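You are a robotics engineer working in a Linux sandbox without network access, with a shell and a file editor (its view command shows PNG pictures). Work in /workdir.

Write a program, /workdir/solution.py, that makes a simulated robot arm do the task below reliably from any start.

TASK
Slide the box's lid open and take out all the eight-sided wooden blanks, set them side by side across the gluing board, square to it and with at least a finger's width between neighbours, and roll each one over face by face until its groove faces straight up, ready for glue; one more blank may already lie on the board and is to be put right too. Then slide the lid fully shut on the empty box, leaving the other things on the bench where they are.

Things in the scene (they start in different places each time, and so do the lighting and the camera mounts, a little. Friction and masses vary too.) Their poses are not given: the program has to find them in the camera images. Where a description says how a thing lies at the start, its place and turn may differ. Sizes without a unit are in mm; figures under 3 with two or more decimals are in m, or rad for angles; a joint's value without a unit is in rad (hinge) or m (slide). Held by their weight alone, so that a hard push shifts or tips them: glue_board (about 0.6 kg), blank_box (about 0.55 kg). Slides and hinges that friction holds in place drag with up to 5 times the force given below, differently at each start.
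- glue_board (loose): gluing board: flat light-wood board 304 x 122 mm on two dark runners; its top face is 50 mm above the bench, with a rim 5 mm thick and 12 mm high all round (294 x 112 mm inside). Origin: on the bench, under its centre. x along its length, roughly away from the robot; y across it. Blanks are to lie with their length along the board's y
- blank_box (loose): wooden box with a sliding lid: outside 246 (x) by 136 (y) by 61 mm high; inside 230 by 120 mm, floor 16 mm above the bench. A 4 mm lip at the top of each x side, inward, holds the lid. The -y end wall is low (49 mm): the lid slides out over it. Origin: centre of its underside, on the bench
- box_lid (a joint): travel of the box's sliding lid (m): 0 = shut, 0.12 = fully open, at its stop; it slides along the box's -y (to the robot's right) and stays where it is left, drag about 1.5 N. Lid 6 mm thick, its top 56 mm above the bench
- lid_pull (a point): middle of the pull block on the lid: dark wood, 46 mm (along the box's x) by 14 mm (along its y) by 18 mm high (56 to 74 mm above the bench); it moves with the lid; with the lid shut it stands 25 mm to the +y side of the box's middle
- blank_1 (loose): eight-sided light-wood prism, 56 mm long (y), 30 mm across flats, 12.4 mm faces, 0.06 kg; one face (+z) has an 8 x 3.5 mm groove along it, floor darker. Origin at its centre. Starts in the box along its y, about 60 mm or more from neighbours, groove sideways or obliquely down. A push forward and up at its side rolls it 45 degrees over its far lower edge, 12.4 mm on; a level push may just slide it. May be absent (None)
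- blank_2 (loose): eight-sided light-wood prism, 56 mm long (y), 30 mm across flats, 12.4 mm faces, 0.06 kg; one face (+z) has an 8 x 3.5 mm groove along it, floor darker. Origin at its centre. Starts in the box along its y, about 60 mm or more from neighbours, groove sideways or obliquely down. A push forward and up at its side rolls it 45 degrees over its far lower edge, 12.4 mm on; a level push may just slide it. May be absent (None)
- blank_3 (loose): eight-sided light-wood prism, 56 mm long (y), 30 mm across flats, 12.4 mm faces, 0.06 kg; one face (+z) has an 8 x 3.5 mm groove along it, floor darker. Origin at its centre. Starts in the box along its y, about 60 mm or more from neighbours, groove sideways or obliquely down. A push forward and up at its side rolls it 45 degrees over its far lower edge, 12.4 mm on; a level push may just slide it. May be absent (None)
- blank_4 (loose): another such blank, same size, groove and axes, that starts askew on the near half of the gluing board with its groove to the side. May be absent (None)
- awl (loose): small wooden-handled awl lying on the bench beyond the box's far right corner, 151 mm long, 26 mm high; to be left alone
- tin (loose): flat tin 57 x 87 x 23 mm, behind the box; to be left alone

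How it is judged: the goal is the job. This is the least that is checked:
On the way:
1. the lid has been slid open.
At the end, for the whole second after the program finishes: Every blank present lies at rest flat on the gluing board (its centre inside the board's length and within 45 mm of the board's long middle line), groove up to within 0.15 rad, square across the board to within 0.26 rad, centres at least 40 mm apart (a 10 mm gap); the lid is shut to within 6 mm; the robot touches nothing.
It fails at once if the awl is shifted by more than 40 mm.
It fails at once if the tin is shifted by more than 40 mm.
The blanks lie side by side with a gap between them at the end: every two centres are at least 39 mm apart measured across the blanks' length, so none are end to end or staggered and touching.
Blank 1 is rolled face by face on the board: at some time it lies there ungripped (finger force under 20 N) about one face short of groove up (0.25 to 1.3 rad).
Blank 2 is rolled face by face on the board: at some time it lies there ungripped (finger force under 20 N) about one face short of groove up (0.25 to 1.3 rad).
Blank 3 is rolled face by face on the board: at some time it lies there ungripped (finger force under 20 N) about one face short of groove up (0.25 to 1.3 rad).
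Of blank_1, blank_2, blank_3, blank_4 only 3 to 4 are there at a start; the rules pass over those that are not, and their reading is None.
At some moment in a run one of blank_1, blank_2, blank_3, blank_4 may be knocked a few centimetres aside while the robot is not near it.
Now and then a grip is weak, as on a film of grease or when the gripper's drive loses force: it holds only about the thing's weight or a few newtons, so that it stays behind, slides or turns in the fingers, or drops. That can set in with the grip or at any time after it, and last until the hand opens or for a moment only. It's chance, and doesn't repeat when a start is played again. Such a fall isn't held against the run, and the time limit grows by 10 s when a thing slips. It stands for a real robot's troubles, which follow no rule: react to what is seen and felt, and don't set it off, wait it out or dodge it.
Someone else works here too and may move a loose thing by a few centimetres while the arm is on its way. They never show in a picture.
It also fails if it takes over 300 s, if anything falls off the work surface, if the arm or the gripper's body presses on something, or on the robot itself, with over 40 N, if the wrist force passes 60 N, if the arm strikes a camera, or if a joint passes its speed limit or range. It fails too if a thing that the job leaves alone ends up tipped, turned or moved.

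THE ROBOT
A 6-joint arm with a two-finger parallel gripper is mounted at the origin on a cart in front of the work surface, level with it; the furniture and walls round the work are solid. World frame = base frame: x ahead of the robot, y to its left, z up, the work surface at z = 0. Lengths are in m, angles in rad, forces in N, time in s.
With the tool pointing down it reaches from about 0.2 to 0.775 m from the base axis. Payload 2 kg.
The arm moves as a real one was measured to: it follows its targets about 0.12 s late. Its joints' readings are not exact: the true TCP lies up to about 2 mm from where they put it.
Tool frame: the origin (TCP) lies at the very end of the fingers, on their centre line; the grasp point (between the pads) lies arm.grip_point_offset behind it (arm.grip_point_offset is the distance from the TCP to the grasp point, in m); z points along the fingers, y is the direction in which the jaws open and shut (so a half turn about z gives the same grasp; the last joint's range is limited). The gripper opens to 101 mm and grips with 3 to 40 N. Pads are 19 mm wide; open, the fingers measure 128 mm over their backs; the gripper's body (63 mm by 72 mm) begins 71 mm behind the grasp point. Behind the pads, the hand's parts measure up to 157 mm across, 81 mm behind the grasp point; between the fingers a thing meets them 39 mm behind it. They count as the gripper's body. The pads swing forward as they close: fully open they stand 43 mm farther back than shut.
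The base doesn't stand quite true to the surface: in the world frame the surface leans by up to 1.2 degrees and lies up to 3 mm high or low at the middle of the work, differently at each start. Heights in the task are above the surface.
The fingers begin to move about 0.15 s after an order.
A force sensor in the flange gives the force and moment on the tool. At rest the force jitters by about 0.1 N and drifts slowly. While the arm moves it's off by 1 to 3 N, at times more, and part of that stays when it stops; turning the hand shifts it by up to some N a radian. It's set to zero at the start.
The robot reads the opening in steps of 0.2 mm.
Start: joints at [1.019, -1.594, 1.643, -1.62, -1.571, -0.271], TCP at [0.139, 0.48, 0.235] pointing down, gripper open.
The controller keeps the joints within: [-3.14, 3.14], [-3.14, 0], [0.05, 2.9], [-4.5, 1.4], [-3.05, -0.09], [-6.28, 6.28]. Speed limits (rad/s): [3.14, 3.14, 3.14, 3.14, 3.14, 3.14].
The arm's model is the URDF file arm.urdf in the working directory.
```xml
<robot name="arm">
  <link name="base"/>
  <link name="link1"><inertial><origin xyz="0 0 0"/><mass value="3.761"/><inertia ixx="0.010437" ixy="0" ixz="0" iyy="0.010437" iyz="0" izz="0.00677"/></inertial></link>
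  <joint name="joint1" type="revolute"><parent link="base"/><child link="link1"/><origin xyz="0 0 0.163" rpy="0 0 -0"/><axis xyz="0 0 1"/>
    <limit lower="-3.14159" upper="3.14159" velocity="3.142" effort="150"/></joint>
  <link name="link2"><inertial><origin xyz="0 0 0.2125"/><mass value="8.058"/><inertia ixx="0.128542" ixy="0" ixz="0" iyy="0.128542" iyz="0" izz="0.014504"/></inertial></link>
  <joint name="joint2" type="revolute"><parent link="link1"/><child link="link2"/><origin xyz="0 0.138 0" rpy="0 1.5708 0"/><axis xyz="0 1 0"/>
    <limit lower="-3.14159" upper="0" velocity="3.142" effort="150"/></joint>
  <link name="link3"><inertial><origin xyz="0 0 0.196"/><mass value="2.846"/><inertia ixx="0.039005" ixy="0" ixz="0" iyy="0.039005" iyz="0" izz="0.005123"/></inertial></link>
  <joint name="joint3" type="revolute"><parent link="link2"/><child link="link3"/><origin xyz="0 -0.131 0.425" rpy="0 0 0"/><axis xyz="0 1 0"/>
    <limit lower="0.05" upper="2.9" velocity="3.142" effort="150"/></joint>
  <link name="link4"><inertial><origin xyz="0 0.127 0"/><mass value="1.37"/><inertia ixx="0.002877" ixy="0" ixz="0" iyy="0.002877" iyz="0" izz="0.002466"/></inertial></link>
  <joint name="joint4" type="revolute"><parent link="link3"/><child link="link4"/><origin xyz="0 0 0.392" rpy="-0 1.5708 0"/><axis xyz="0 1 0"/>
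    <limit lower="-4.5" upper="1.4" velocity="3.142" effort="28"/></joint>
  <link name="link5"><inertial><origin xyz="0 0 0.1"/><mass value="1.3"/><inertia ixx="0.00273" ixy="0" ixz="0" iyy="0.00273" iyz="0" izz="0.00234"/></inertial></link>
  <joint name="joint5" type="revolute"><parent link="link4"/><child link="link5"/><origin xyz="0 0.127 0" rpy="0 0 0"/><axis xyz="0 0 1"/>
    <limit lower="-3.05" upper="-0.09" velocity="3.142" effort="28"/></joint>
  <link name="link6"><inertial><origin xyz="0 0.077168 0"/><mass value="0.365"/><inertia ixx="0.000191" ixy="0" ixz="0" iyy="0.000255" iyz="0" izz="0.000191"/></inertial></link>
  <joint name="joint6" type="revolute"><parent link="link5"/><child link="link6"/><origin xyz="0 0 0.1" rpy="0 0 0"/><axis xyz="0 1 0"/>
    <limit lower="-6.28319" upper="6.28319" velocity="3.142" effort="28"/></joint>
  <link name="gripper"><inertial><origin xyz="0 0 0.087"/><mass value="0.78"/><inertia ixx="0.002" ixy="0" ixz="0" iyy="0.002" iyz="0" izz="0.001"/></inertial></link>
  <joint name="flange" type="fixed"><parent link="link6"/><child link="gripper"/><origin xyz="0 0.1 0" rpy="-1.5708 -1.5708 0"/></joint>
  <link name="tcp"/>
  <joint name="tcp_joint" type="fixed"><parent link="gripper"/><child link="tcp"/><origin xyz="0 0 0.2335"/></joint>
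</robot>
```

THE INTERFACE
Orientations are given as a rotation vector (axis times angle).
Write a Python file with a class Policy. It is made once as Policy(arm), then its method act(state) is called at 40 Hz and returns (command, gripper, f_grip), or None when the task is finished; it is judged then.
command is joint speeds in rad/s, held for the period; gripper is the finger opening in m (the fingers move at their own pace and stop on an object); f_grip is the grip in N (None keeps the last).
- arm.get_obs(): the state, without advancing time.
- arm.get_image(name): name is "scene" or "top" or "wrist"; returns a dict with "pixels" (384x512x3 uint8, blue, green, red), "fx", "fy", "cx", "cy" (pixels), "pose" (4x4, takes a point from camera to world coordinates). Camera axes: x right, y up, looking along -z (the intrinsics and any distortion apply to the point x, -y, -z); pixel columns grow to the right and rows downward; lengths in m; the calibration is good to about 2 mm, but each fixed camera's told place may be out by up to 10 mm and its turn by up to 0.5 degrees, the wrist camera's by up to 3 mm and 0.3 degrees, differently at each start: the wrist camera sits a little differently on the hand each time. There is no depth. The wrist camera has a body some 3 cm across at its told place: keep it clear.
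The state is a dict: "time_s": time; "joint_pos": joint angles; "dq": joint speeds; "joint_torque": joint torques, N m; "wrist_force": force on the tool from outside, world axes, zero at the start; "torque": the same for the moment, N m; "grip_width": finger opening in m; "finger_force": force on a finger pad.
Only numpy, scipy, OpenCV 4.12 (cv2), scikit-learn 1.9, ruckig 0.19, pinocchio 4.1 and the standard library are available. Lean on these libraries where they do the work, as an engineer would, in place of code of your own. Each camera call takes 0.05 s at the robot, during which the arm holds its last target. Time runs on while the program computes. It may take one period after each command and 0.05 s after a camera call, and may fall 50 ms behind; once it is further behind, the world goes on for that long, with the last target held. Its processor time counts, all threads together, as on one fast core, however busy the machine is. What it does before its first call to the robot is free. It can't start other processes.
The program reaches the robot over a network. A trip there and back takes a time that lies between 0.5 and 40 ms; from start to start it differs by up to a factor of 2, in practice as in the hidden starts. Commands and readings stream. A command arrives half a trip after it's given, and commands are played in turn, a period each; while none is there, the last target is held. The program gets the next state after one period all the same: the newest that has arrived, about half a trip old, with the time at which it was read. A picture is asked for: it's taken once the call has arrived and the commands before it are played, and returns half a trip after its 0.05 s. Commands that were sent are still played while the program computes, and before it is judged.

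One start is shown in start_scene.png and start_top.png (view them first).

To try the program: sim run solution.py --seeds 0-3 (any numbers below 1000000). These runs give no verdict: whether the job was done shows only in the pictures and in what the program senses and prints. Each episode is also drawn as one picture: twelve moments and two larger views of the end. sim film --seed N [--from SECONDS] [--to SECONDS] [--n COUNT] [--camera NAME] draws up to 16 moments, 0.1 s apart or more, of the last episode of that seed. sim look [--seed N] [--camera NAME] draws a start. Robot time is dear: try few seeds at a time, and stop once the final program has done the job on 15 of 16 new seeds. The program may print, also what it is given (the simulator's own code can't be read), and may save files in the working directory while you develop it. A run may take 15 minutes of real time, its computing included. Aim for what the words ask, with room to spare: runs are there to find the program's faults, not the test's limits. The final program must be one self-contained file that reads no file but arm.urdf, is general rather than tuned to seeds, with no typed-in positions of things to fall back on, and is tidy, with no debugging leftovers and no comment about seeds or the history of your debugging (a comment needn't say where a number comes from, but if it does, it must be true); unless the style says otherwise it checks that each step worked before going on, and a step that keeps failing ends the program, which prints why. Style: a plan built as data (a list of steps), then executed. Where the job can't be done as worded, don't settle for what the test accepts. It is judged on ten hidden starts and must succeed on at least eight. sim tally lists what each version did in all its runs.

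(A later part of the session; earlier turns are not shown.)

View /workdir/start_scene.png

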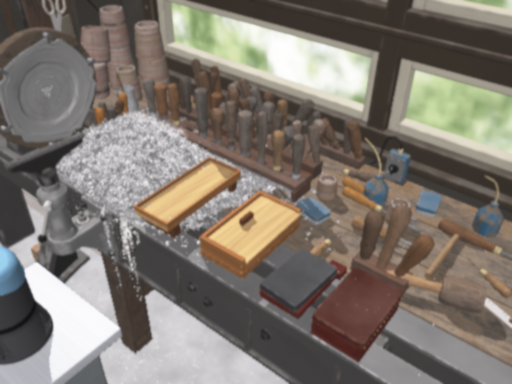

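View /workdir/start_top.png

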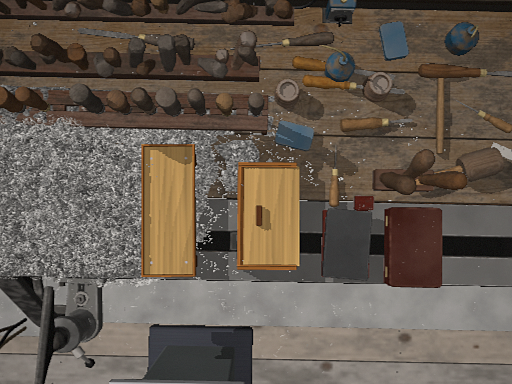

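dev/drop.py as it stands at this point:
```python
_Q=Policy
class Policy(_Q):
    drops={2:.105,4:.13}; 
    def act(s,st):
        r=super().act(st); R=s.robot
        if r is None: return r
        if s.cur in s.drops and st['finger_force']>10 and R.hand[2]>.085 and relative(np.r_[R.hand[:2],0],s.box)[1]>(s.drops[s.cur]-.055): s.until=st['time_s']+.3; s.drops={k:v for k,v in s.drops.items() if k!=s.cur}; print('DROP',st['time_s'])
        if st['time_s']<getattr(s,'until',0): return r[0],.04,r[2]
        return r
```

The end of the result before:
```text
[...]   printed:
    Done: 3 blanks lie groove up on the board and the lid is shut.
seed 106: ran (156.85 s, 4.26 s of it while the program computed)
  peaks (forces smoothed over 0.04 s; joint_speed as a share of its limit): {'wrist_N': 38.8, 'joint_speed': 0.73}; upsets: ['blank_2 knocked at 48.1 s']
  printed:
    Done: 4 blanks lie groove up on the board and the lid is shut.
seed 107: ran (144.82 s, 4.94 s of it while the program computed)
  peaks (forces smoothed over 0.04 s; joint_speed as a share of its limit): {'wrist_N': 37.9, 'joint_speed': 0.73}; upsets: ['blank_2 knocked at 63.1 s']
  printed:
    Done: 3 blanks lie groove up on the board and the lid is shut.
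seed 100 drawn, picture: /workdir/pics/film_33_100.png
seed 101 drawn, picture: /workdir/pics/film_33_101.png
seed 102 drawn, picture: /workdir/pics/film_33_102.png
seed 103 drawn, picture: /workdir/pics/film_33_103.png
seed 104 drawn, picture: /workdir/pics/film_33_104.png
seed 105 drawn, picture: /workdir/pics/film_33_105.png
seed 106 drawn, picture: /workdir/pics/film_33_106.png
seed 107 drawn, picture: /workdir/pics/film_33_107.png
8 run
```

```bash
cd /workdir; cat > dev/check.py <<'E'
import sys,subprocess,cv2,numpy as np,re
run=sys.argv[1]; T=dict(re.findall(r'seed (\d+): ran \(([\d.]+) s',open(sys.argv[2]).read())); rows=[]
def pic(*a): return cv2.imread(re.search(r'/workdir\S+png',subprocess.run(['sim',*map(str,a)],capture_output=True,text=True).stdout).group(0))
for s in sys.argv[3:]:
    F=cv2.imread(f'pics/film_{run}_{s}.png'); st=cv2.resize(pic('look','--seed',s,'--camera','top'),(600,450)); t=float(T[s])
    b=pic('film','--seed',s,'--from',t-13.2,'--to',t-13.1,'--n',1,'--camera','wrist')
    h=250; R=lambda i: cv2.resize(i,(int(i.shape[1]*h/i.shape[0]),h),interpolation=cv2.INTER_AREA)
    end=F[-450:,600:]; row=np.hstack([R(F[-450:-150,:600]),R(st[110:350,150:450]),R(end[110:350,150:450]),R(cv2.absdiff(st,end)[110:350,150:450]),cv2.resize(b,(333,250))]); cv2.putText(row,s,(5,40),0,.7,(0,0,255),2); rows.append(row)
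cv2.imwrite('pics/c.png',np.vstack(rows))
E
python3 dev/check.py 33 o1.txt 100 101 102 103 104 105 106 107
```

View /workdir/pics/c.png

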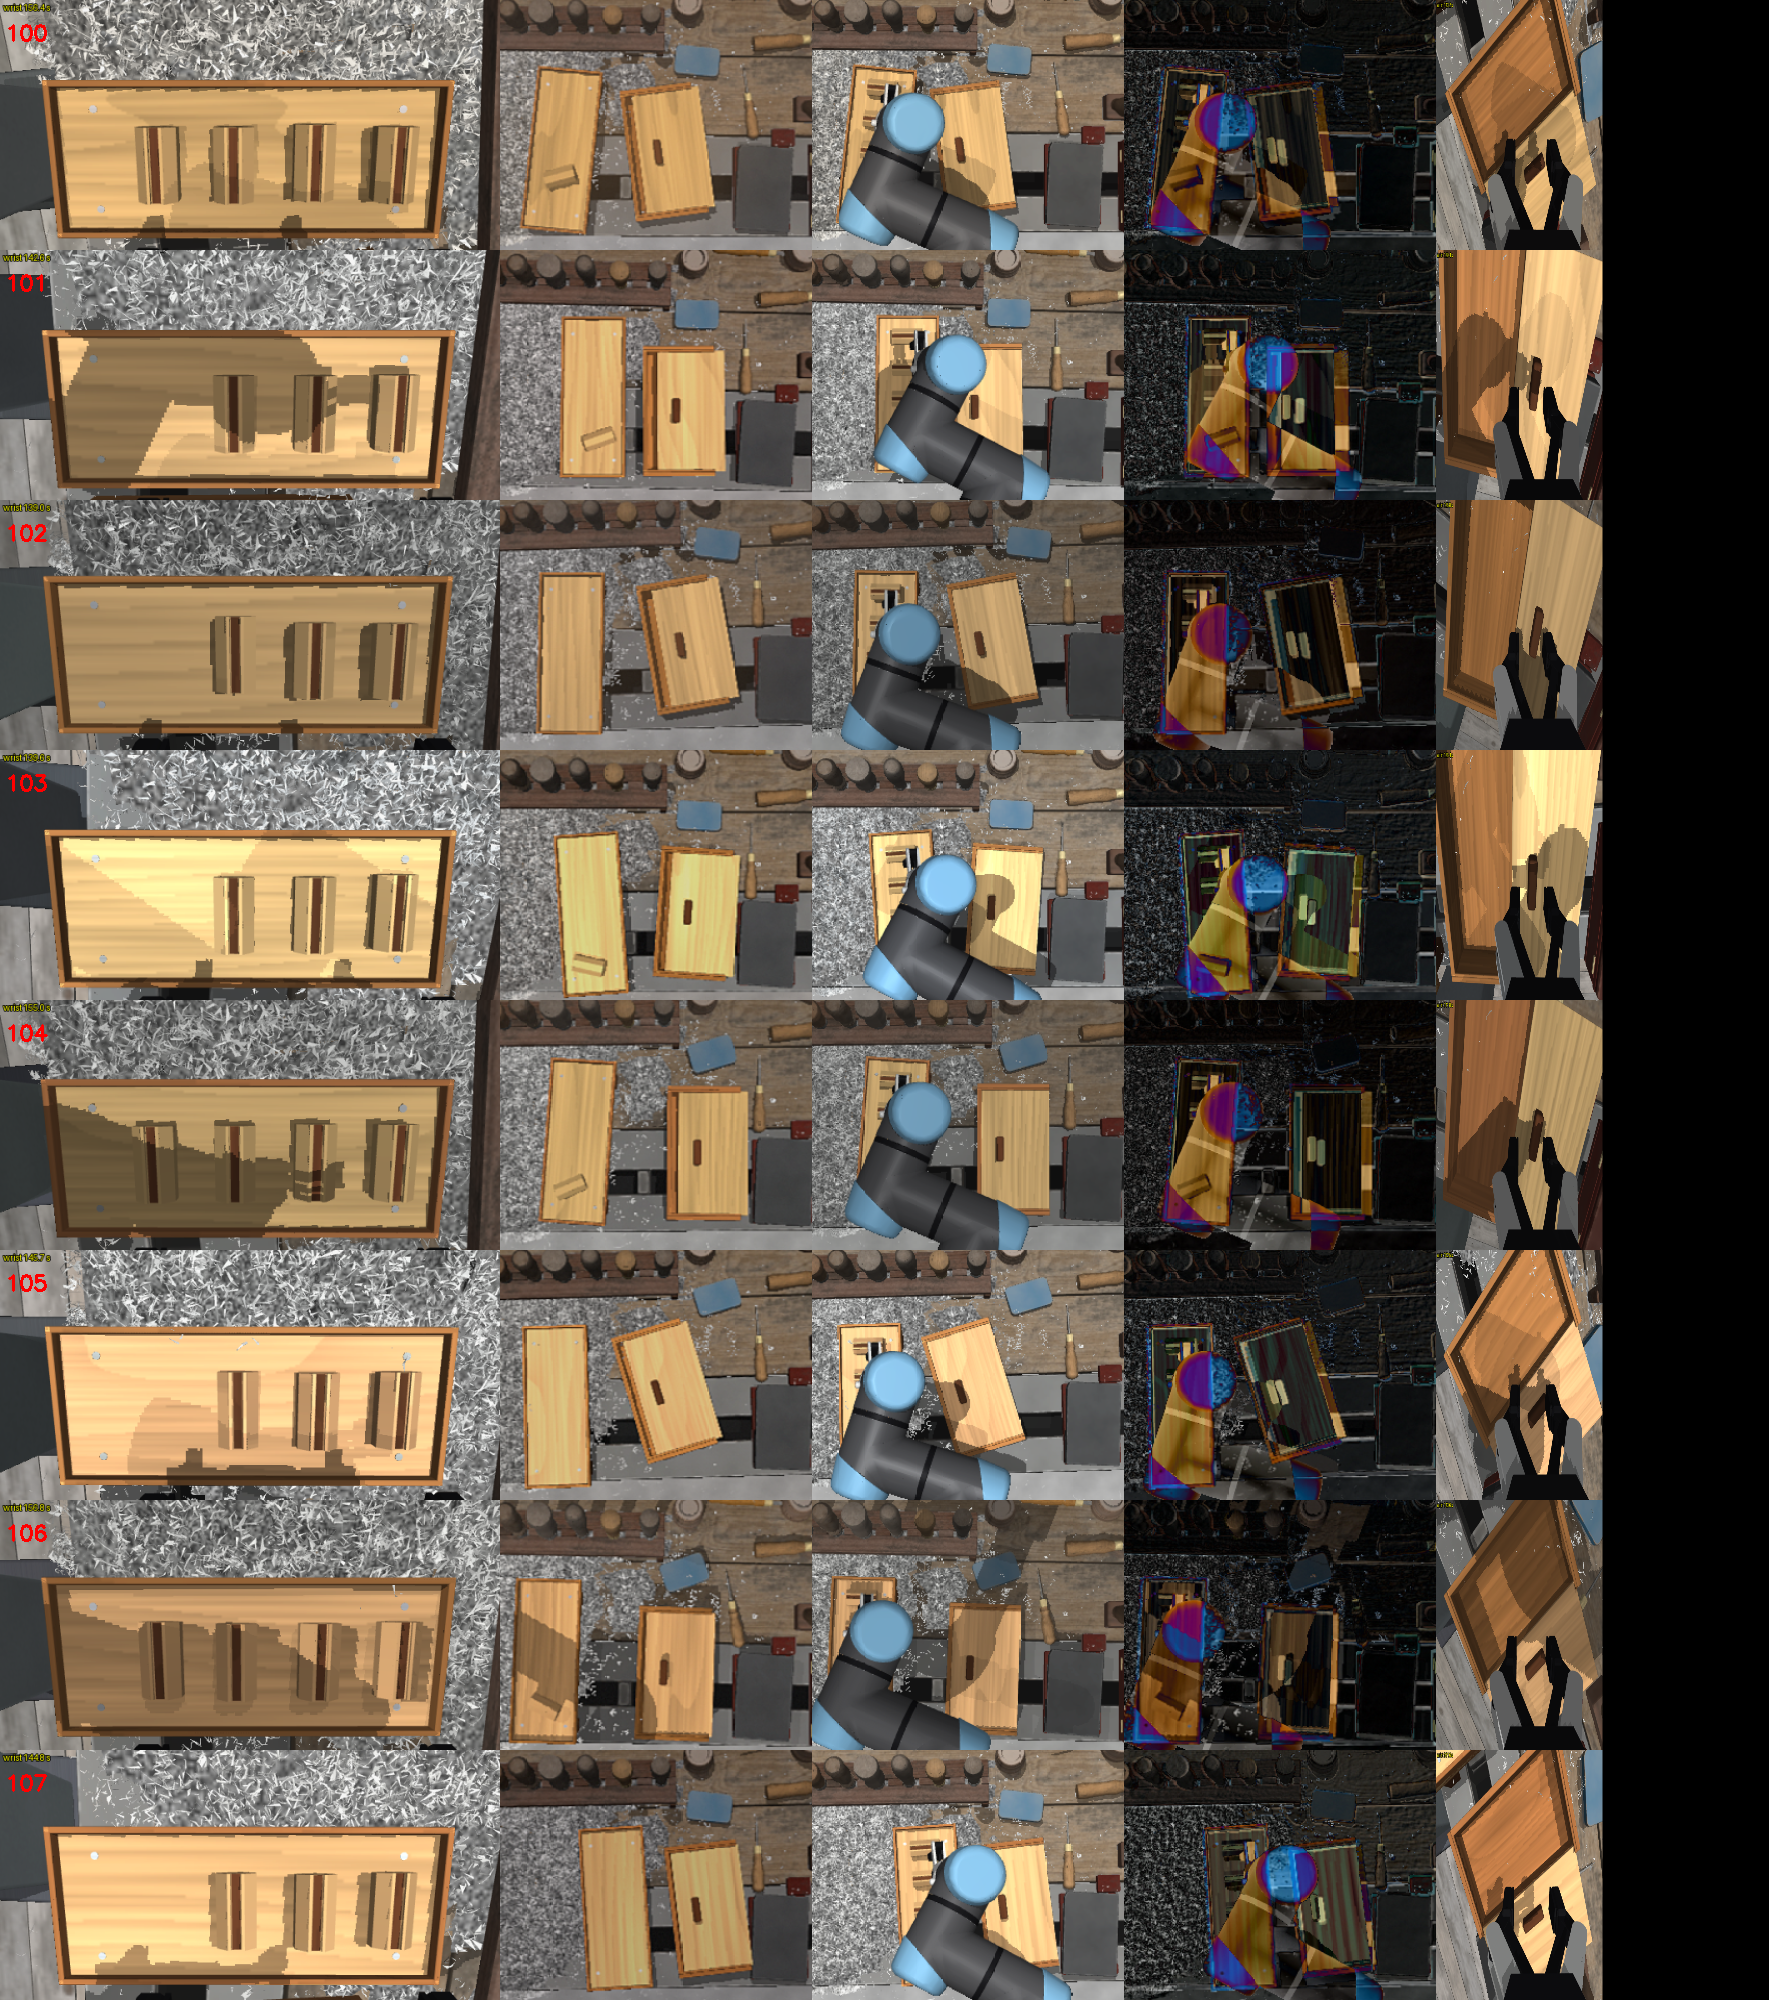

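```bash
cd /workdir; sed -n '1,/^class Policy/p' solution.py; awk 'length>120' solution.py
```

```bash
cd /workdir; sed -i 's/drops={2:.105,4:.13}/drops={2:.105}/' dev/drop.py
cat solution.py dev/hook.py dev/drop.py > devdrop.py; sim run devdrop.py --seeds 4 > out.txt; cut -c1-170 out.txt | sed -n '1,2p;18,42p'; tail -5 out.txt
```

```text
"""Empty the box of blanks onto the gluing board, roll each groove up, and shut the lid.

The job is a list of steps (see Policy.opening_plan and Policy.remaining_plan) that
Policy.execute works through. Every step checks its own result; after a failed step the
robot takes stock again and builds a new list from what it sees.

Poses of things are (x, y, yaw) in the frame of the bench surface. Poses of the hand are
(x, y, z, yaw, pitch): at zero pitch it points down, with the camera on the side yaw points to.
A blank's groove is given as the number of rolls towards its +x that bring it up (0 to 7).
"""
from collections import Counter, namedtuple
from functools import cached_property
from pathlib import Path

import cv2
import numpy as np
import pinocchio as pin
import ruckig

PERIOD = 0.025
QUARTER = np.pi / 2

# Sizes of the things.
BLANK_LENGTH, FLATS = 0.056, 0.030
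FACE = FLATS * np.tan(np.pi / 8)
GROOVE_WIDTH, GROOVE_DEPTH = 0.008, 0.0035
BOARD_SIZE, BOARD_INSIDE = np.array([0.304, 0.122]), np.array([0.294, 0.112])
BOARD_FLOOR, BOARD_RIM = 0.050, 0.062
BOX_SIZE, BOX_INSIDE = np.array([0.246, 0.136]), np.array([0.230, 0.120])
BOX_FLOOR, BOX_RIM, BOX_LIP = 0.016, 0.061, 0.004
LID_TOP, LID_STROKE = 0.056, 0.120
PULL_SIZE, PULL_TOP, PULL_SHUT_Y = np.array([0.046, 0.014]), 0.074, 0.025

# Sizes of the hand. The fingers flare outward some way above their tips.
FINGER_THICKNESS, PAD_WIDTH, FULL_OPENING = 0.0135, 0.019, 0.100
FLARE_HEIGHT, FLARE_THICKNESS = 0.038, 0.026
FINGER_LINK, FINGER_SHUT_ANGLE = 0.055, 0.058

# Where the blanks are to end up along the board, far end first, and how exactly.
SLOTS = (0.108, 0.048, -0.012, -0.071)
SLOT_TOLERANCE = np.array([0.007, 0.016, 0.12])

# Handling.
FAST, GENTLE, FEELING = 0.40, 0.020, 0.015
CONTACT_FORCE, HARD_STOP_FORCE = 4.0, 16.0
GRIP_FORCE, PULL_GRIP_FORCE = 30.0, 40.0
CARRY_HEIGHT = BOARD_FLOOR + FLATS + 0.010
STRADDLE = 0.042
ROLL_START_HEIGHT, ROLL_STROKE, ROLL_ADVANCE = 0.006, 0.018, 0.0135
ROOM_BESIDE = STRADDLE / 2 + FINGER_THICKNESS + 0.001
ROOM_AHEAD = ROOM_BESIDE + 0.015
GRASP_ROOM = 0.002
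DRAG_PRESS = 3.0
LID_SPEED, LID_PRESS, LID_PRESS_PER_DRAG, LID_TIPPING_MOMENT = 0.035, (34.0, 44.0), 7.0, 0.9
LID_OPEN_GOAL, LID_OPEN_ENOUGH = LID_STROKE, 0.105
LID_SHUT_GOAL, LID_SHUT_ENOUGH = -0.008, 0.003  # past the stop, because the arm gives a little

# Least match scores at which a thing counts as seen.
OUTLINE_SEEN, PULL_SEEN, GROOVE_SEEN = 0.6, 0.5, 0.08
BLANK_SEEN, BLANK_LIKELY, BLANK_SEEN_ASTRAY = 0.56, 0.45, 0.50
NOTCH_CLEAR = 0.5
NEARBY = (0.006, 0.008, 0.07)

MAX_FAILURES, MAX_RUNS = 4, 14

Step = namedtuple("Step", "name action args", defaults=[()])
Blank = namedtuple("Blank", "pose floor groove_up match", defaults=[False, 0.0])
Block = namedtuple("Block", "pose size top")
Grasp = namedtuple("Grasp", "turn width opening shift height")


class StepFailed(Exception):
    """A step did not have the effect it was meant to have."""


def require(condition, complaint):
    if not condition:
        raise StepFailed(complaint)


# ---------------------------------------------------------------- geometry

def rot(axis, angle):
    return pin.utils.rotate(axis, float(angle))


def placed(points, pose):
    """Points given in the frame of a thing at `pose`, in the bench frame."""
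    return np.asarray(points) @ rot("z", pose[2]).T + [pose[0], pose[1], 0.0]


def compose(pose, x=0.0, y=0.0, yaw=0.0):
    return np.r_[placed([x, y, 0.0], pose)[:2], pose[2] + yaw]


def relative(pose, frame):
    """`pose` as seen from `frame`; half turns are dropped, as every thing here allows."""
    offset = (pose[:2] - frame[:2]) @ rot("z", frame[2])[:2, :2]
    return np.r_[offset, (pose[2] - frame[2] + QUARTER) % np.pi - QUARTER]


def hand_at(pose, z, turn=0.0):
    return np.array([pose[0], pose[1], z, pose[2] + turn, 0.0])


def hand_rotation(yaw, pitch):
    return rot("z", yaw) @ rot("y", pitch) @ np.diag([1.0, -1.0, -1.0])


def tip_setback(opening):
    """How far the fingertips stand behind the TCP at this opening."""
    sine = np.sin(FINGER_SHUT_ANGLE) + opening / 2 / FINGER_LINK
    return FINGER_LINK * (np.cos(FINGER_SHUT_ANGLE) - np.sqrt(1 - sine ** 2))


def blank_block(blank):
    return Block(blank.pose, (FLATS, BLANK_LENGTH), blank.floor + FLATS)


def blank_rim(blank):
    """Points round a blank, just above the floor it lies on."""
    points = [(x, y, blank.floor + 0.001) for x in (-FLATS / 2, 0, FLATS / 2)
              for y in np.linspace(-BLANK_LENGTH / 2, BLANK_LENGTH / 2, 5)]
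    return placed(points, blank.pose)


def blank_reach(pose, frame):
    """How far a blank reaches from its centre along the frame's x and y."""
    return np.abs(rot("z", pose[2] - frame[2])[:2, :2]) @ [FLATS / 2, BLANK_LENGTH / 2]


def lies_within(pose, frame, size):
    """Whether a blank at `pose` fits into a rectangle, give or take a little."""
    return np.all(np.abs(relative(pose, frame)[:2]) + blank_reach(pose, frame) < size / 2 + 0.004)


def walls(pose, outside, inside, top):
    """The four walls of the board or the box, those at its -x and +x ends first."""
    middle, thickness = (outside + inside) / 4, (outside - inside) / 2
    return ([Block(compose(pose, x=s * middle[0]), (thickness[0], outside[1]), top) for s in (-1, 1)]
            + [Block(compose(pose, y=s * middle[1]), (outside[0], thickness[1]), top) for s in (-1, 1)])


def clearance(points, blocks):
    """Least level distance from the points to the blocks that reach up to them."""
    least = np.inf
    for block in blocks:
        low = points[points[:, 2] < block.top, :2]
        if len(low):
            beyond = np.abs((low - block.pose[:2]) @ rot("z", block.pose[2])[:2, :2]) - np.divide(block.size, 2)
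            distance = np.linalg.norm(beyond.clip(min=0), axis=1) + beyond.max(axis=1).clip(max=0)
            least = min(least, distance.min())
    return least


def finger_points(hand, opening):
    """Points that cover both fingers, for the fingertips at the height hand[2]."""
    layers = [(depth, 0.0) for depth in np.linspace(0, FINGER_THICKNESS, 4)] + [(FLARE_THICKNESS, FLARE_HEIGHT)]
    points = [(x, side * (opening / 2 + depth), hand[2] + rise)
              for x in np.linspace(-PAD_WIDTH / 2, PAD_WIDTH / 2, 5) for depth, rise in layers for side in (-1, 1)]
    return placed(points, hand[[0, 1, 3]])


# Ways to take a blank, best first: across its flats, then by its ends.
GRASPS = [Grasp(turn, width, width + slack, shift, height)
          for slack in (0.012, 0.007)
          for turn, width, shifts in ((QUARTER, FLATS, (0, 0.009, -0.009, 0.017, -0.017)), (0.0, BLANK_LENGTH, (0,)))
          for shift in shifts for height in (0.006, 0.014)]


def choose_grasp(blank, blocks, overhangs):
    """The best grasp that leaves the fingers room and the way up free; None if there is none."""
    if clearance(blank_rim(blank), overhangs) < 0.001:
        return None
    for grasp in GRASPS:
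        hand = hand_at(compose(blank.pose, y=grasp.shift), blank.floor + grasp.height, grasp.turn)
        if clearance(finger_points(hand, grasp.opening), blocks) > GRASP_ROOM:
            return grasp
    return None


def choose_drag(blank, blocks, overhangs):
    """The shortest free drag after which the blank can be grasped, as (direction, distance)."""
    def dragged(direction, distance):
        return blank._replace(pose=blank.pose + distance * direction)

    def rooms(direction, distance):
        rim = blank_rim(dragged(direction, distance))
        return np.array([clearance(rim, [block]) for block in blocks])

    directions = [rot("z", blank.pose[2] + angle)[:, 0] for angle in np.arange(16) * np.pi / 8]
    tightest = rooms(directions[0], 0.0).clip(max=0) - 0.001
    for distance in np.arange(0.010, 0.05, 0.006):
        directions = [d for d in directions if all(np.all(rooms(d, distance - back) > tightest) for back in (0.005, 0))]
        freeing = [d for d in directions
                   if all(choose_grasp(dragged(d, distance - back), blocks, overhangs) for back in (0.005, 0))]
        if freeing:
            return max(freeing, key=lambda d: rooms(d, distance).min()), distance
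    return None


# ---------------------------------------------------------------- vision

class View:
    """One picture, with the camera's pose in the bench frame."""

    def __init__(self, image, pose):
        self.pixels = image["pixels"].astype(np.float32)
        self.origin = pose[:3, 3]
        intrinsics = np.array([[image["fx"], 0, image["cx"]], [0, image["fy"], image["cy"]], [0, 0, 1]])
        self.matrix = intrinsics @ np.diag([1, -1, -1]) @ pose[:3, :3].T

    def project(self, points):
        rays = (points - self.origin) @ self.matrix.T
        return rays[..., :2] / rays[..., 2:]

    def sample(self, field, points, shifts=np.zeros((1, 3))):
        """Values of an image-sized field at the points, one row for each shift of them."""
        rays = ((points - self.origin) @ self.matrix.T).astype(np.float32)
        moves = (shifts @ self.matrix.T).astype(np.float32)
        u, v, w = (moves[:, None, i] + rays[None, :, i] for i in range(3))
        return cv2.remap(field, u / w, v / w, cv2.INTER_LINEAR)

    def edge_match(self, field, points, tangents, shifts):
        """From +1 where an edge runs along the tangent to -1 where one crosses it."""
        centred = points + shifts.mean(axis=0)
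        along = self.project(centred + 1e-3 * tangents) - self.project(centred)
        double_angle = 2 * np.arctan2(along[:, 1], along[:, 0]).astype(np.float32)
        found = self.sample(field, points, shifts)
        return -found[..., 0] * np.cos(double_angle) - found[..., 1] * np.sin(double_angle)

    @cached_property
    def log_colour(self):
        return np.log(self.pixels + 10)

    @cached_property
    def warmth(self):
        """High on new wood, low on the bench and the shavings."""
        return self.pixels[..., 2] - self.pixels[..., 0]

    @cached_property
    def redness(self):
        """Higher on dark wood than on light wood, in shadow or not."""
        return np.log((self.pixels[..., 2] + 1) / (self.pixels[..., 1] + 1))

    def gradients(self, blur):
        """The colour gradient as a double-angle vector, and its squared size."""
        smooth = cv2.GaussianBlur(self.log_colour, (0, 0), blur)
        gx, gy = (cv2.Sobel(smooth, -1, dx, 1 - dx, scale=1 / 8) for dx in (1, 0))
        xx, yy, xy = (gx * gx).mean(axis=2), (gy * gy).mean(axis=2), (gx * gy).mean(axis=2)
        return np.dstack([xx - yy, 2 * xy]), xx + yy

    @cached_property
    def edges(self):
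        """Edge directions, scaled so that faint edges in shadow count as much as strong ones."""
        direction, energy = self.gradients(0.7)
        return direction / (energy + 0.0025 ** 2)[..., None]

    @cached_property
    def thin_edges(self):
        """Like `edges`, but strong only on the crest of an edge, for fine detail."""
        direction, energy = self.gradients(0.5)
        return direction / (np.sqrt(energy * cv2.dilate(energy, np.ones((5, 5)))) + 0.004 ** 2)[..., None]


def line_points(segments):
    """Evenly spread points, and their tangents, on segments given as (start, end, count)."""
    points, tangents = [], []
    for start, end, count in segments:
        run = np.subtract(end, start)
        points += [start + run * (i + 0.5) / count for i in range(count)]
        tangents += [run / np.linalg.norm(run)] * count
    return np.array(points), np.array(tangents)


def scan(score, pose, span, step):
    """For each place on a grid round `pose`, the pose with the best yaw and its score."""
    xs, ys, turns = (np.arange(-round(a / b), round(a / b) + 1) * b for a, b in zip(span, step))
    shifts = placed(np.stack(np.meshgrid(xs, ys, [0.0]), axis=-1).reshape(-1, 3), pose)
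    scores = np.array([score(rot("z", pose[2] + turn), shifts) for turn in turns])
    return np.c_[shifts[:, :2], pose[2] + turns[scores.argmax(axis=0)]], scores.max(axis=0)


def best_pose(score, pose, span, step):
    poses, scores = scan(score, pose, span, step)
    return poses[scores.argmax()], scores.max()


def outline(size, z, sides=(0, 1, 2, 3)):
    """Points and outward normals on a level rectangle; side 0 is the one at -y."""
    corners = [np.r_[size * sign / 2, z] for sign in ((-1, -1), (1, -1), (1, 1), (-1, 1), (-1, -1))]
    points, tangents = line_points([(corners[i], corners[i + 1], 12 if i % 2 else 20) for i in sides])
    return points, np.cross(tangents, [0, 0, 1])


BOARD_OUTLINE = outline(BOARD_SIZE, BOARD_RIM)
BOX_OUTLINE = outline(BOX_SIZE, BOX_RIM)
BOX_FIXED_OUTLINE = outline(BOX_SIZE, BOX_RIM, sides=(1, 2, 3))
PULL_OUTLINE = outline(PULL_SIZE, PULL_TOP)


def outline_score(view, field, model, reach, full_contrast):
    """Scores how much higher a field is just inside an outline than just outside it."""
    points, normals = model

    def score(rotation, shifts):
        inside, outside = (view.sample(field, (points + side * reach * normals) @ rotation.T, shifts)
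                           for side in (-1, 1))
        return np.clip((inside - outside) / full_contrast, -1, 1).mean(axis=1)
    return score


def find_tray(view, model, pose, span):
    """Pose of the board or the box near `pose`, and how well it matches."""
    def score(reach, full_contrast):
        return outline_score(view, view.warmth, model, reach, full_contrast)
    pose, match = best_pose(score(0.005, 60), pose, span, (0.005, 0.005, 0.04))
    pose, _ = best_pose(score(0.0025, 120), pose, (0.006, 0.006, 0.04), (0.001, 0.001, 0.01))
    pose, _ = best_pose(score(0.0012, 120), pose, (0.002, 0.002, 0.012), (0.0005, 0.0005, 0.003))
    return pose, match


def measure_board(view, pose):
    """Where the board seems to stand, as (x, y, z); its size in the picture gives z."""
    points, normals = BOARD_OUTLINE
    fits = []
    for z in np.arange(-0.009, 0.0095, 0.001):
        score = outline_score(view, view.warmth, (points + [0, 0, z], normals), 0.0012, 120)
        found, match = best_pose(score, pose, (0.004, 0.003, 0.006), (0.0005, 0.0005, 0.003))
        fits.append((match, *found[:2], z))
    return np.array(max(fits)[1:])


def find_pull(view, pose, span):
    step = (0.0005, 0.0005, 1.0)
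    pose, match = best_pose(outline_score(view, view.redness, PULL_OUTLINE, 0.004, 0.15), pose, (*span, 0), step)
    pose, _ = best_pose(outline_score(view, view.redness, PULL_OUTLINE, 0.001, 0.4), pose, (0.004, 0.004, 0), step)
    return pose, match


def on_face(face, across, y, depth=0.0):
    """A point on the blank's face that is `face` rolls short of the top, or `depth` under it."""
    return rot("y", -face * np.pi / 4) @ [across, y, FLATS / 2 - depth] + [0, 0, FLATS / 2]


def blank_model():
    """Edges of the three upper faces, with lines on the sloping ones where there is none."""
    half, end = FACE / 2, BLANK_LENGTH / 2
    long = [(on_face(face, side, -end), on_face(face, side, end), 8) for face in (-1, 1) for side in (-half, half)]
    short = [(on_face(face, -half, y), on_face(face, half, y), 3) for y in (-end, end) for face in (-1, 0, 1)]
    plain = [(on_face(face, 0, -end), on_face(face, 0, end), 4) for face in (-1, 0, 1)]
    return line_points(long + short + plain)


BLANK_MODEL = blank_model()


def blank_score(view, floor, blur=0.0):
    field = cv2.GaussianBlur(view.edges, (0, 0), blur) if blur else view.edges
    points, tangents = BLANK_MODEL

    def score(rotation, shifts):
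        match = view.edge_match(field, (points + [0, 0, floor]) @ rotation.T, tangents @ rotation.T, shifts)
        long, short, plain = (part.reshape(len(shifts), lines, -1)
                              for part, lines in zip(np.split(match, (32, 50), axis=1), (4, 2, 3)))
        long, short, marks = long.mean(axis=2), short.mean(axis=2), np.abs(plain).mean(axis=2)
        stray = (marks.sum(axis=1) - marks.max(axis=1)) / 2  # one face may bear the groove
        return (0.5 * long.mean(axis=1) + 0.15 * long.min(axis=1)
                + 0.15 * short.mean(axis=1) + 0.2 * short.min(axis=1) - 0.3 * stray)
    return score


def top_colour(view, field, pose, floor):
    """The typical value of a colour field on a blank's upper faces."""
    return np.median(view.sample(field, placed(BLANK_MODEL[0][50:] + [0, 0, floor], pose)))


def is_light_wood(view, pose, floor):
    return top_colour(view, view.redness, pose, floor) < 0.25 and top_colour(view, view.warmth, pose, floor) > 15


def find_blanks(view, floor, pose, span, possible=lambda pose: True, least_match=BLANK_SEEN):
    """The blanks that lie on `floor` within `span` of `pose`, best match first."""
    poses, scores = scan(blank_score(view, floor, blur=1.0), pose, span, (0.002, 0.002, 0.07))
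    matches = []
    for _ in range(12):
        if scores.max() < 0.2:
            break
        peak = poses[scores.argmax()]
        scores[np.linalg.norm(poses[:, :2] - peak[:2], axis=1) < 0.010] = -1
        matches.append(best_pose(blank_score(view, floor), peak, (0.003, 0.004, 0.07), (0.0005, 0.0005, 0.0175)))
    blanks = []
    for found, match in sorted(matches, key=lambda pair: -pair[1]):
        found = relative(found, np.zeros(3))
        axis = placed([(0, y, floor) for y in (-0.02, 0, 0.02)], found)
        if (match > least_match and possible(found) and is_light_wood(view, found, floor)
                and clearance(axis, map(blank_block, blanks)) > 0.010):
            blanks.append(Blank(found, floor, groove_contrast(view, found, floor, 0) > GROOVE_SEEN, match))
    return blanks


def find_in_box(view, box):
    """The blanks in the open box. They are paler than its floor, so a partly hidden one will do."""
    floor = placed([(x, y, BOX_FLOOR) for x in np.linspace(-0.1, 0.1, 21) for y in np.linspace(-0.045, 0.045, 7)], box)
    floor_redness = np.median(view.sample(view.redness, floor))

    def possible(pose):
        pale = top_colour(view, view.redness, pose, BOX_FLOOR) < floor_redness - 0.04
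        return pale and lies_within(pose, box, BOX_INSIDE)
    return find_blanks(view, BOX_FLOOR, box, (0.102, 0.046, QUARTER), possible, BLANK_LIKELY)


def find_on_board(view, board):
    return find_blanks(view, BOARD_FLOOR, board, (0.136, 0.046, QUARTER),
                       lambda pose: lies_within(pose, board, BOARD_SIZE))


def find_again(view, blank, span):
    """The blank as this view shows it, with its axes kept; None if it is not within `span`."""
    found = find_blanks(view, blank.floor, blank.pose, span, least_match=BLANK_LIKELY)
    if not found:
        return None
    return found[0]._replace(pose=compose(blank.pose, *relative(found[0].pose, blank.pose)))


def groove_contrast(view, pose, floor, face):
    """How much the colour varies across one of the upper faces; only the groove's floor is dark wood."""
    across, along = np.linspace(-0.005, 0.005, 15), np.linspace(-0.022, 0.022, 12)
    points = placed([on_face(face, a, y) + [0, 0, floor] for y in along for a in across], pose)
    rows = view.sample(view.redness, points).reshape(len(along), len(across))
    return np.median(np.ptp(rows, axis=1))


def notch_model():
    """For each face: its edge on the blank's end, the rim of a notch there, and the notch's area."""
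    half, y = GROOVE_WIDTH / 2, BLANK_LENGTH / 2
    plain, rim, area = [], [], []
    for face in range(8):
        corners = [on_face(face, a, y, depth) for a, depth in
                   ((-half, 0), (-half, GROOVE_DEPTH), (half, GROOVE_DEPTH), (half, 0))]
        plain.append((corners[0], corners[3], 6))
        rim += [(corners[0], corners[1], 1), (corners[1], corners[2], 4), (corners[2], corners[3], 1)]
        area += [on_face(face, a, y, depth) for a in np.linspace(-0.003, 0.003, 5) for depth in (0.0018, 0.0028)]
    return line_points(plain), line_points(rim), np.array(area)


NOTCH_MODEL = notch_model()


def groove_evidence(view, blank):
    """For each of the eight faces, how much this view speaks for the groove being in it.

    The upper faces show the groove itself. The others show it as a notch in the blank's end,
    and in a side face the groove's floor also shows there as a thin dark line.
    """
    near_end = np.sign((view.origin[:2] - blank.pose[:2]) @ rot("z", blank.pose[2])[:2, 1])
    rotation = rot("z", blank.pose[2]) @ np.diag([1, near_end, 1])
    nudges = np.stack(np.meshgrid(np.linspace(-1e-3, 1e-3, 9), np.linspace(-3e-3, 3e-3, 21), [0.0]), axis=-1)
    shifts = placed(nudges.reshape(-1, 3), blank.pose) + [0, 0, blank.floor]
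    plain, rim = (view.edge_match(view.thin_edges, points @ rotation.T, tangents @ rotation.T, shifts)
                  .reshape(len(shifts), 8, -1).mean(axis=2) for points, tangents in NOTCH_MODEL[:2])
    fit = plain.sum(axis=1).argmax()
    colours = view.sample(view.log_colour, NOTCH_MODEL[2] @ rotation.T, shifts[[fit]]).reshape(8, -1, 3)
    oddness = colours - np.median(colours, axis=(0, 1))
    oddness += 2 * (oddness - oddness.mean(axis=2, keepdims=True))  # hue tells more than brightness
    evidence = (np.linalg.norm(oddness, axis=2) / 0.3).clip(max=1).mean(axis=1) + 0.7 * (rim[fit] - plain[fit])
    for face in (2, 6):
        points = [on_face(face, across, BLANK_LENGTH / 2, depth)
                  for depth in np.linspace(0.001, 0.0055, 19) for across in np.linspace(-0.002, 0.002, 5)]
        profile = view.sample(view.log_colour, points @ rotation.T, shifts[[fit]]).reshape(19, -1).mean(axis=1)
        dark_line = np.max(np.minimum(profile[:-8], profile[8:]) - profile[4:-4])
        evidence[face] += np.clip(dark_line / 0.06, 0, 1)
    evidence -= np.median(evidence)
    for face in (-1, 0, 1):
        evidence[face] = 2.0 if groove_contrast(view, blank.pose, blank.floor, face) > GROOVE_SEEN else -2.0
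    return evidence


# ---------------------------------------------------------------- the robot

class Robot:
    """Moves, grips and looks. Its generators yield once for each control period."""

    def __init__(self, arm):
        self.arm = arm
        urdf = Path(__file__).with_name("arm.urdf")
        self.model = pin.buildModelFromUrdf(str(urdf) if urdf.exists() else "arm.urdf")
        self.data = self.model.createData()
        self.tcp = self.model.getFrameId("tcp")
        self.bench = pin.SE3.Identity()
        self.camera_offset = np.zeros(3)
        self.opening, self.grip_force = FULL_OPENING, GRIP_FORCE
        self.state = self.joints = self.hand = self.mount = None

    def start(self):
        self.joints = self.state["joint_pos"].copy()
        tool = self.tool_pose(self.joints)
        self.hand = np.r_[tool.translation, np.arctan2(tool.rotation[1, 0], tool.rotation[0, 0]), 0.0]
        self.mount = tool.inverse().homogeneous @ self.arm.get_image("wrist")["pose"]

    def tool_pose(self, joints):
        pin.framesForwardKinematics(self.model, self.data, joints)
        return self.data.oMf[self.tcp].copy()

    def tip_position(self):
        """Where the joint readings put the TCP, in the bench frame."""
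        return self.bench.actInv(self.tool_pose(self.state["joint_pos"]).translation)

    def set_bench(self, bench):
        self.hand[:3] = bench.actInv(self.bench.act(self.hand[:3].copy()))
        self.bench = bench

    def aim(self, hand):
        """Make `hand` the target for this period."""
        goal = self.bench * pin.SE3(hand_rotation(*hand[3:]), hand[:3].copy())
        joints = self.joints
        for _ in range(3):
            error = pin.log6(self.tool_pose(joints).actInv(goal)).vector
            jacobian = pin.computeFrameJacobian(self.model, self.data, joints, self.tcp)
            joints = joints + np.linalg.solve(jacobian.T @ jacobian + 1e-6 * np.eye(6), jacobian.T @ error)
        step = joints - self.joints
        excess = np.max(np.abs(step) / (0.9 * self.model.velocityLimit * PERIOD))
        self.joints, self.hand = self.joints + step / max(excess, 1.0), hand.copy()

    def wait(self, seconds):
        for _ in range(round(seconds / PERIOD)):
            self.aim(self.hand)
            yield

    def path(self, goal, speed):
        """Hand poses, a period apart, on the straight way to `goal`."""
        motion = ruckig.InputParameter(5)
        motion.current_position, motion.target_position = self.hand.tolist(), goal.tolist()
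        motion.max_velocity = [speed] * 3 + [2.0, 1.0]
        motion.max_acceleration = [1.2] * 3 + [6.0, 4.0]
        motion.max_jerk = [12.0] * 3 + [50.0, 40.0]
        motion.synchronization = ruckig.Synchronization.Phase
        trajectory = ruckig.Trajectory(5)
        ruckig.Ruckig(5).calculate(motion, trajectory)
        times = np.arange(PERIOD, trajectory.duration, PERIOD)
        return [np.array(trajectory.at_time(t)[0]) for t in times] + [goal]

    def move(self, goal, speed=FAST):
        for hand in self.path(goal, speed):
            self.aim(hand)
            yield

    def move_to_height(self, z, speed=FAST):
        yield from self.move(np.r_[self.hand[:2], z, self.hand[3:]], speed)

    def rise_to(self, z):
        if self.hand[2] < z:
            yield from self.move_to_height(z)

    def steady_force(self):
        """Let the arm settle and return the force it then feels."""
        yield from self.wait(0.15)
        forces = []
        for _ in self.wait(0.1):
            yield
            forces.append(self.state["wrist_force"])
        return np.mean(forces, axis=0)

    def descend(self, z, speed=GENTLE):
        """Go down to `z`, or until something is felt; return the height of that contact, or None."""
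        rest = yield from self.steady_force()
        goal = np.r_[self.hand[:2], z, self.hand[3:]]
        for hand in self.path(goal, speed) + [goal] * 6:
            self.aim(hand)
            yield
            if self.state["wrist_force"][2] - rest[2] > CONTACT_FORCE:
                contact = self.tip_position()[2]
                self.aim(np.r_[hand[:2], contact + 0.0004, hand[3:]])
                yield from self.wait(0.15)
                return contact
        return None

    def press_and_slide(self, direction, distance, speed, rest, press_for, most_sink):
        """Move level by `distance` while bearing down with the force press_for(moved, drag).

        `rest` is the force felt out of contact. Stops early against a hard stop.
        """
        hand, lowest, moved, drag = self.hand.copy(), self.hand[2] - most_sink, 0.0, 0.0
        for _ in range(round((distance / speed + 4.0) / PERIOD)):
            force = self.state["wrist_force"] - rest
            drag += 0.2 * (abs(force @ direction) - drag)
            press = press_for(moved, drag)
            hand[2] = max(hand[2] - np.clip(0.00025 * (press - force[2]), -0.006, 0.006) * PERIOD, lowest)
            if force[2] > 0.85 * press - 1.0 or hand[2] == lowest:
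                moved += speed * PERIOD
                hand[:3] += speed * PERIOD * direction
            self.aim(hand)
            yield
            if moved >= distance or abs(force @ direction) > HARD_STOP_FORCE:
                break
        yield from self.wait(0.2)

    def open_to(self, opening):
        self.opening = opening
        for _ in self.wait(2.0):
            if abs(self.state["grip_width"] - opening) < 0.001:
                break
            yield

    def grip(self, width, force):
        """Close on a thing of this width; say whether it is firmly held."""
        self.opening, self.grip_force = 0.0, force
        for _ in self.wait(2.0):
            yield
            if self.state["finger_force"] > 0.6 * force or self.state["grip_width"] < width - 0.006:
                break
        return self.holds(width) and self.state["finger_force"] > 0.3 * force

    def holds(self, width):
        return abs(self.state["grip_width"] - width) < 0.004

    def camera_at(self, target, distance, yaw, tilt):
        """The hand pose from which the wrist camera looks at `target`, `tilt` off the vertical."""
        pitch = tilt - np.arcsin(self.mount[0, 2])
        camera = target + distance * rot("z", yaw) @ [np.sin(tilt), 0, np.cos(tilt)]
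        return np.r_[camera - hand_rotation(yaw, pitch) @ self.mount[:3, 3], yaw, pitch]

    def look(self, camera="wrist"):
        yield from self.wait(0.25)
        image = self.arm.get_image(camera)
        pose = self.bench.inverse().homogeneous @ image["pose"]
        if camera == "wrist":
            pose[:3, 3] += rot("z", self.hand[3]) @ self.camera_offset
        return View(image, pose)


# ---------------------------------------------------------------- the job

class Policy:
```

```text
seed 4: ran (172.04 s, 7.08 s of it while the program computed)
  peaks (forces smoothed over 0.04 s; joint_speed as a share of its limit): {'wrist_N': 39.45, 'joint_speed': 0.75}
       56.6 v16 ev k=5 [-2.  -2.   0.2  0.2  0.   1.3 -0.  -2. ]  [ 2. 11. 17.]
       57.5 v17 ev k=5 [-2.  -2.   0.5  0.3  0.   1.1 -0.  -2. ]  [ 2. 12. 35.]
    DROP 62.0333
    65 s: 'set a blank on the board' failed: the blank was dropped on the way.
       67.0 v18 floor 0.016 [([-60, 10, -18], False), ([63, -8, 70], False)]
       68.4 v19 floor 0.05 [([110, 2, 0], True)]
       69.6 v20 floor 0.0 []
       69.6 v20 floor 0.05 [([8, 12, 18], False)]
    69.6 set_blank 3 camoff [ 1. -1.  3.]
       71.7 v21 floor 0.05 [([110, 2, 0], True)]
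       75.2 v23 ev k=6 [-2.  -2.   0.1 -0.1 -0.3 -0.5  0.1 -2. ]  [  5. -69.  96.]
    78 s: 'set a blank on the board' failed: the blank is not where it should be.
       78.8 v25 floor 0.016 [([-60, 10, -18], False), ([62, -8, 70], False)]
    78.8 box shift [ 1. -3. -6.]
       80.2 v26 floor 0.05 [([110, 2, 0], True)]
       81.3 v27 floor 0.0 [([-3, -6, -1505], False)]
       81.3 v27 floor 0.05 [([2, -5, -1418], False)]
    81.3 set_blank 4 camoff [ 1. -1.  3.]
       83.5 v28 floor 0.05 [([110, 2, 17], True)]
       85.2 v29 ev k=7 [-2.  -2.   0.3 -0.1 -0.2 -0.   0.1  2. ]  [   -3.    85. -1528.]
       86.7 v30 ev k=4 [-2.  -2.  -0.1 -0.6  0.  -0.1 -0.  -2. ]  [   -2.    86. -1528.]
       98.5 v31 ev k=1 [-2.   2.  -0.   0.1  0.   0.  -0.1 -2. ]  [33.  1.  0.]
       102.5 v32 ev k=0 [ 2.  -2.   0.1  0.  -0.2 -0.1  0.  -2. ] up [48.  0.  0.]
    102.5 set_blank 5 camoff [ 1. -1.  3.]
       105.1 v33 floor 0.05 [([110, 2, 17], True), ([48, 1, 35], True)]
       170.5 v53 floor 0.05 [([110, 2, 0], True), ([-67, 1, 0], True), ([48, 1, 35], True), ([-10, 0, 0], True)]
    Done: 4 blanks lie groove up on the board and the lid is shut.
    saved 25054152 [0.     0.     0.0095] [-0.0034  0.0102 -0.    ]
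seed 4 drawn, picture: /workdir/pics/film_34_4.png
1 run
```

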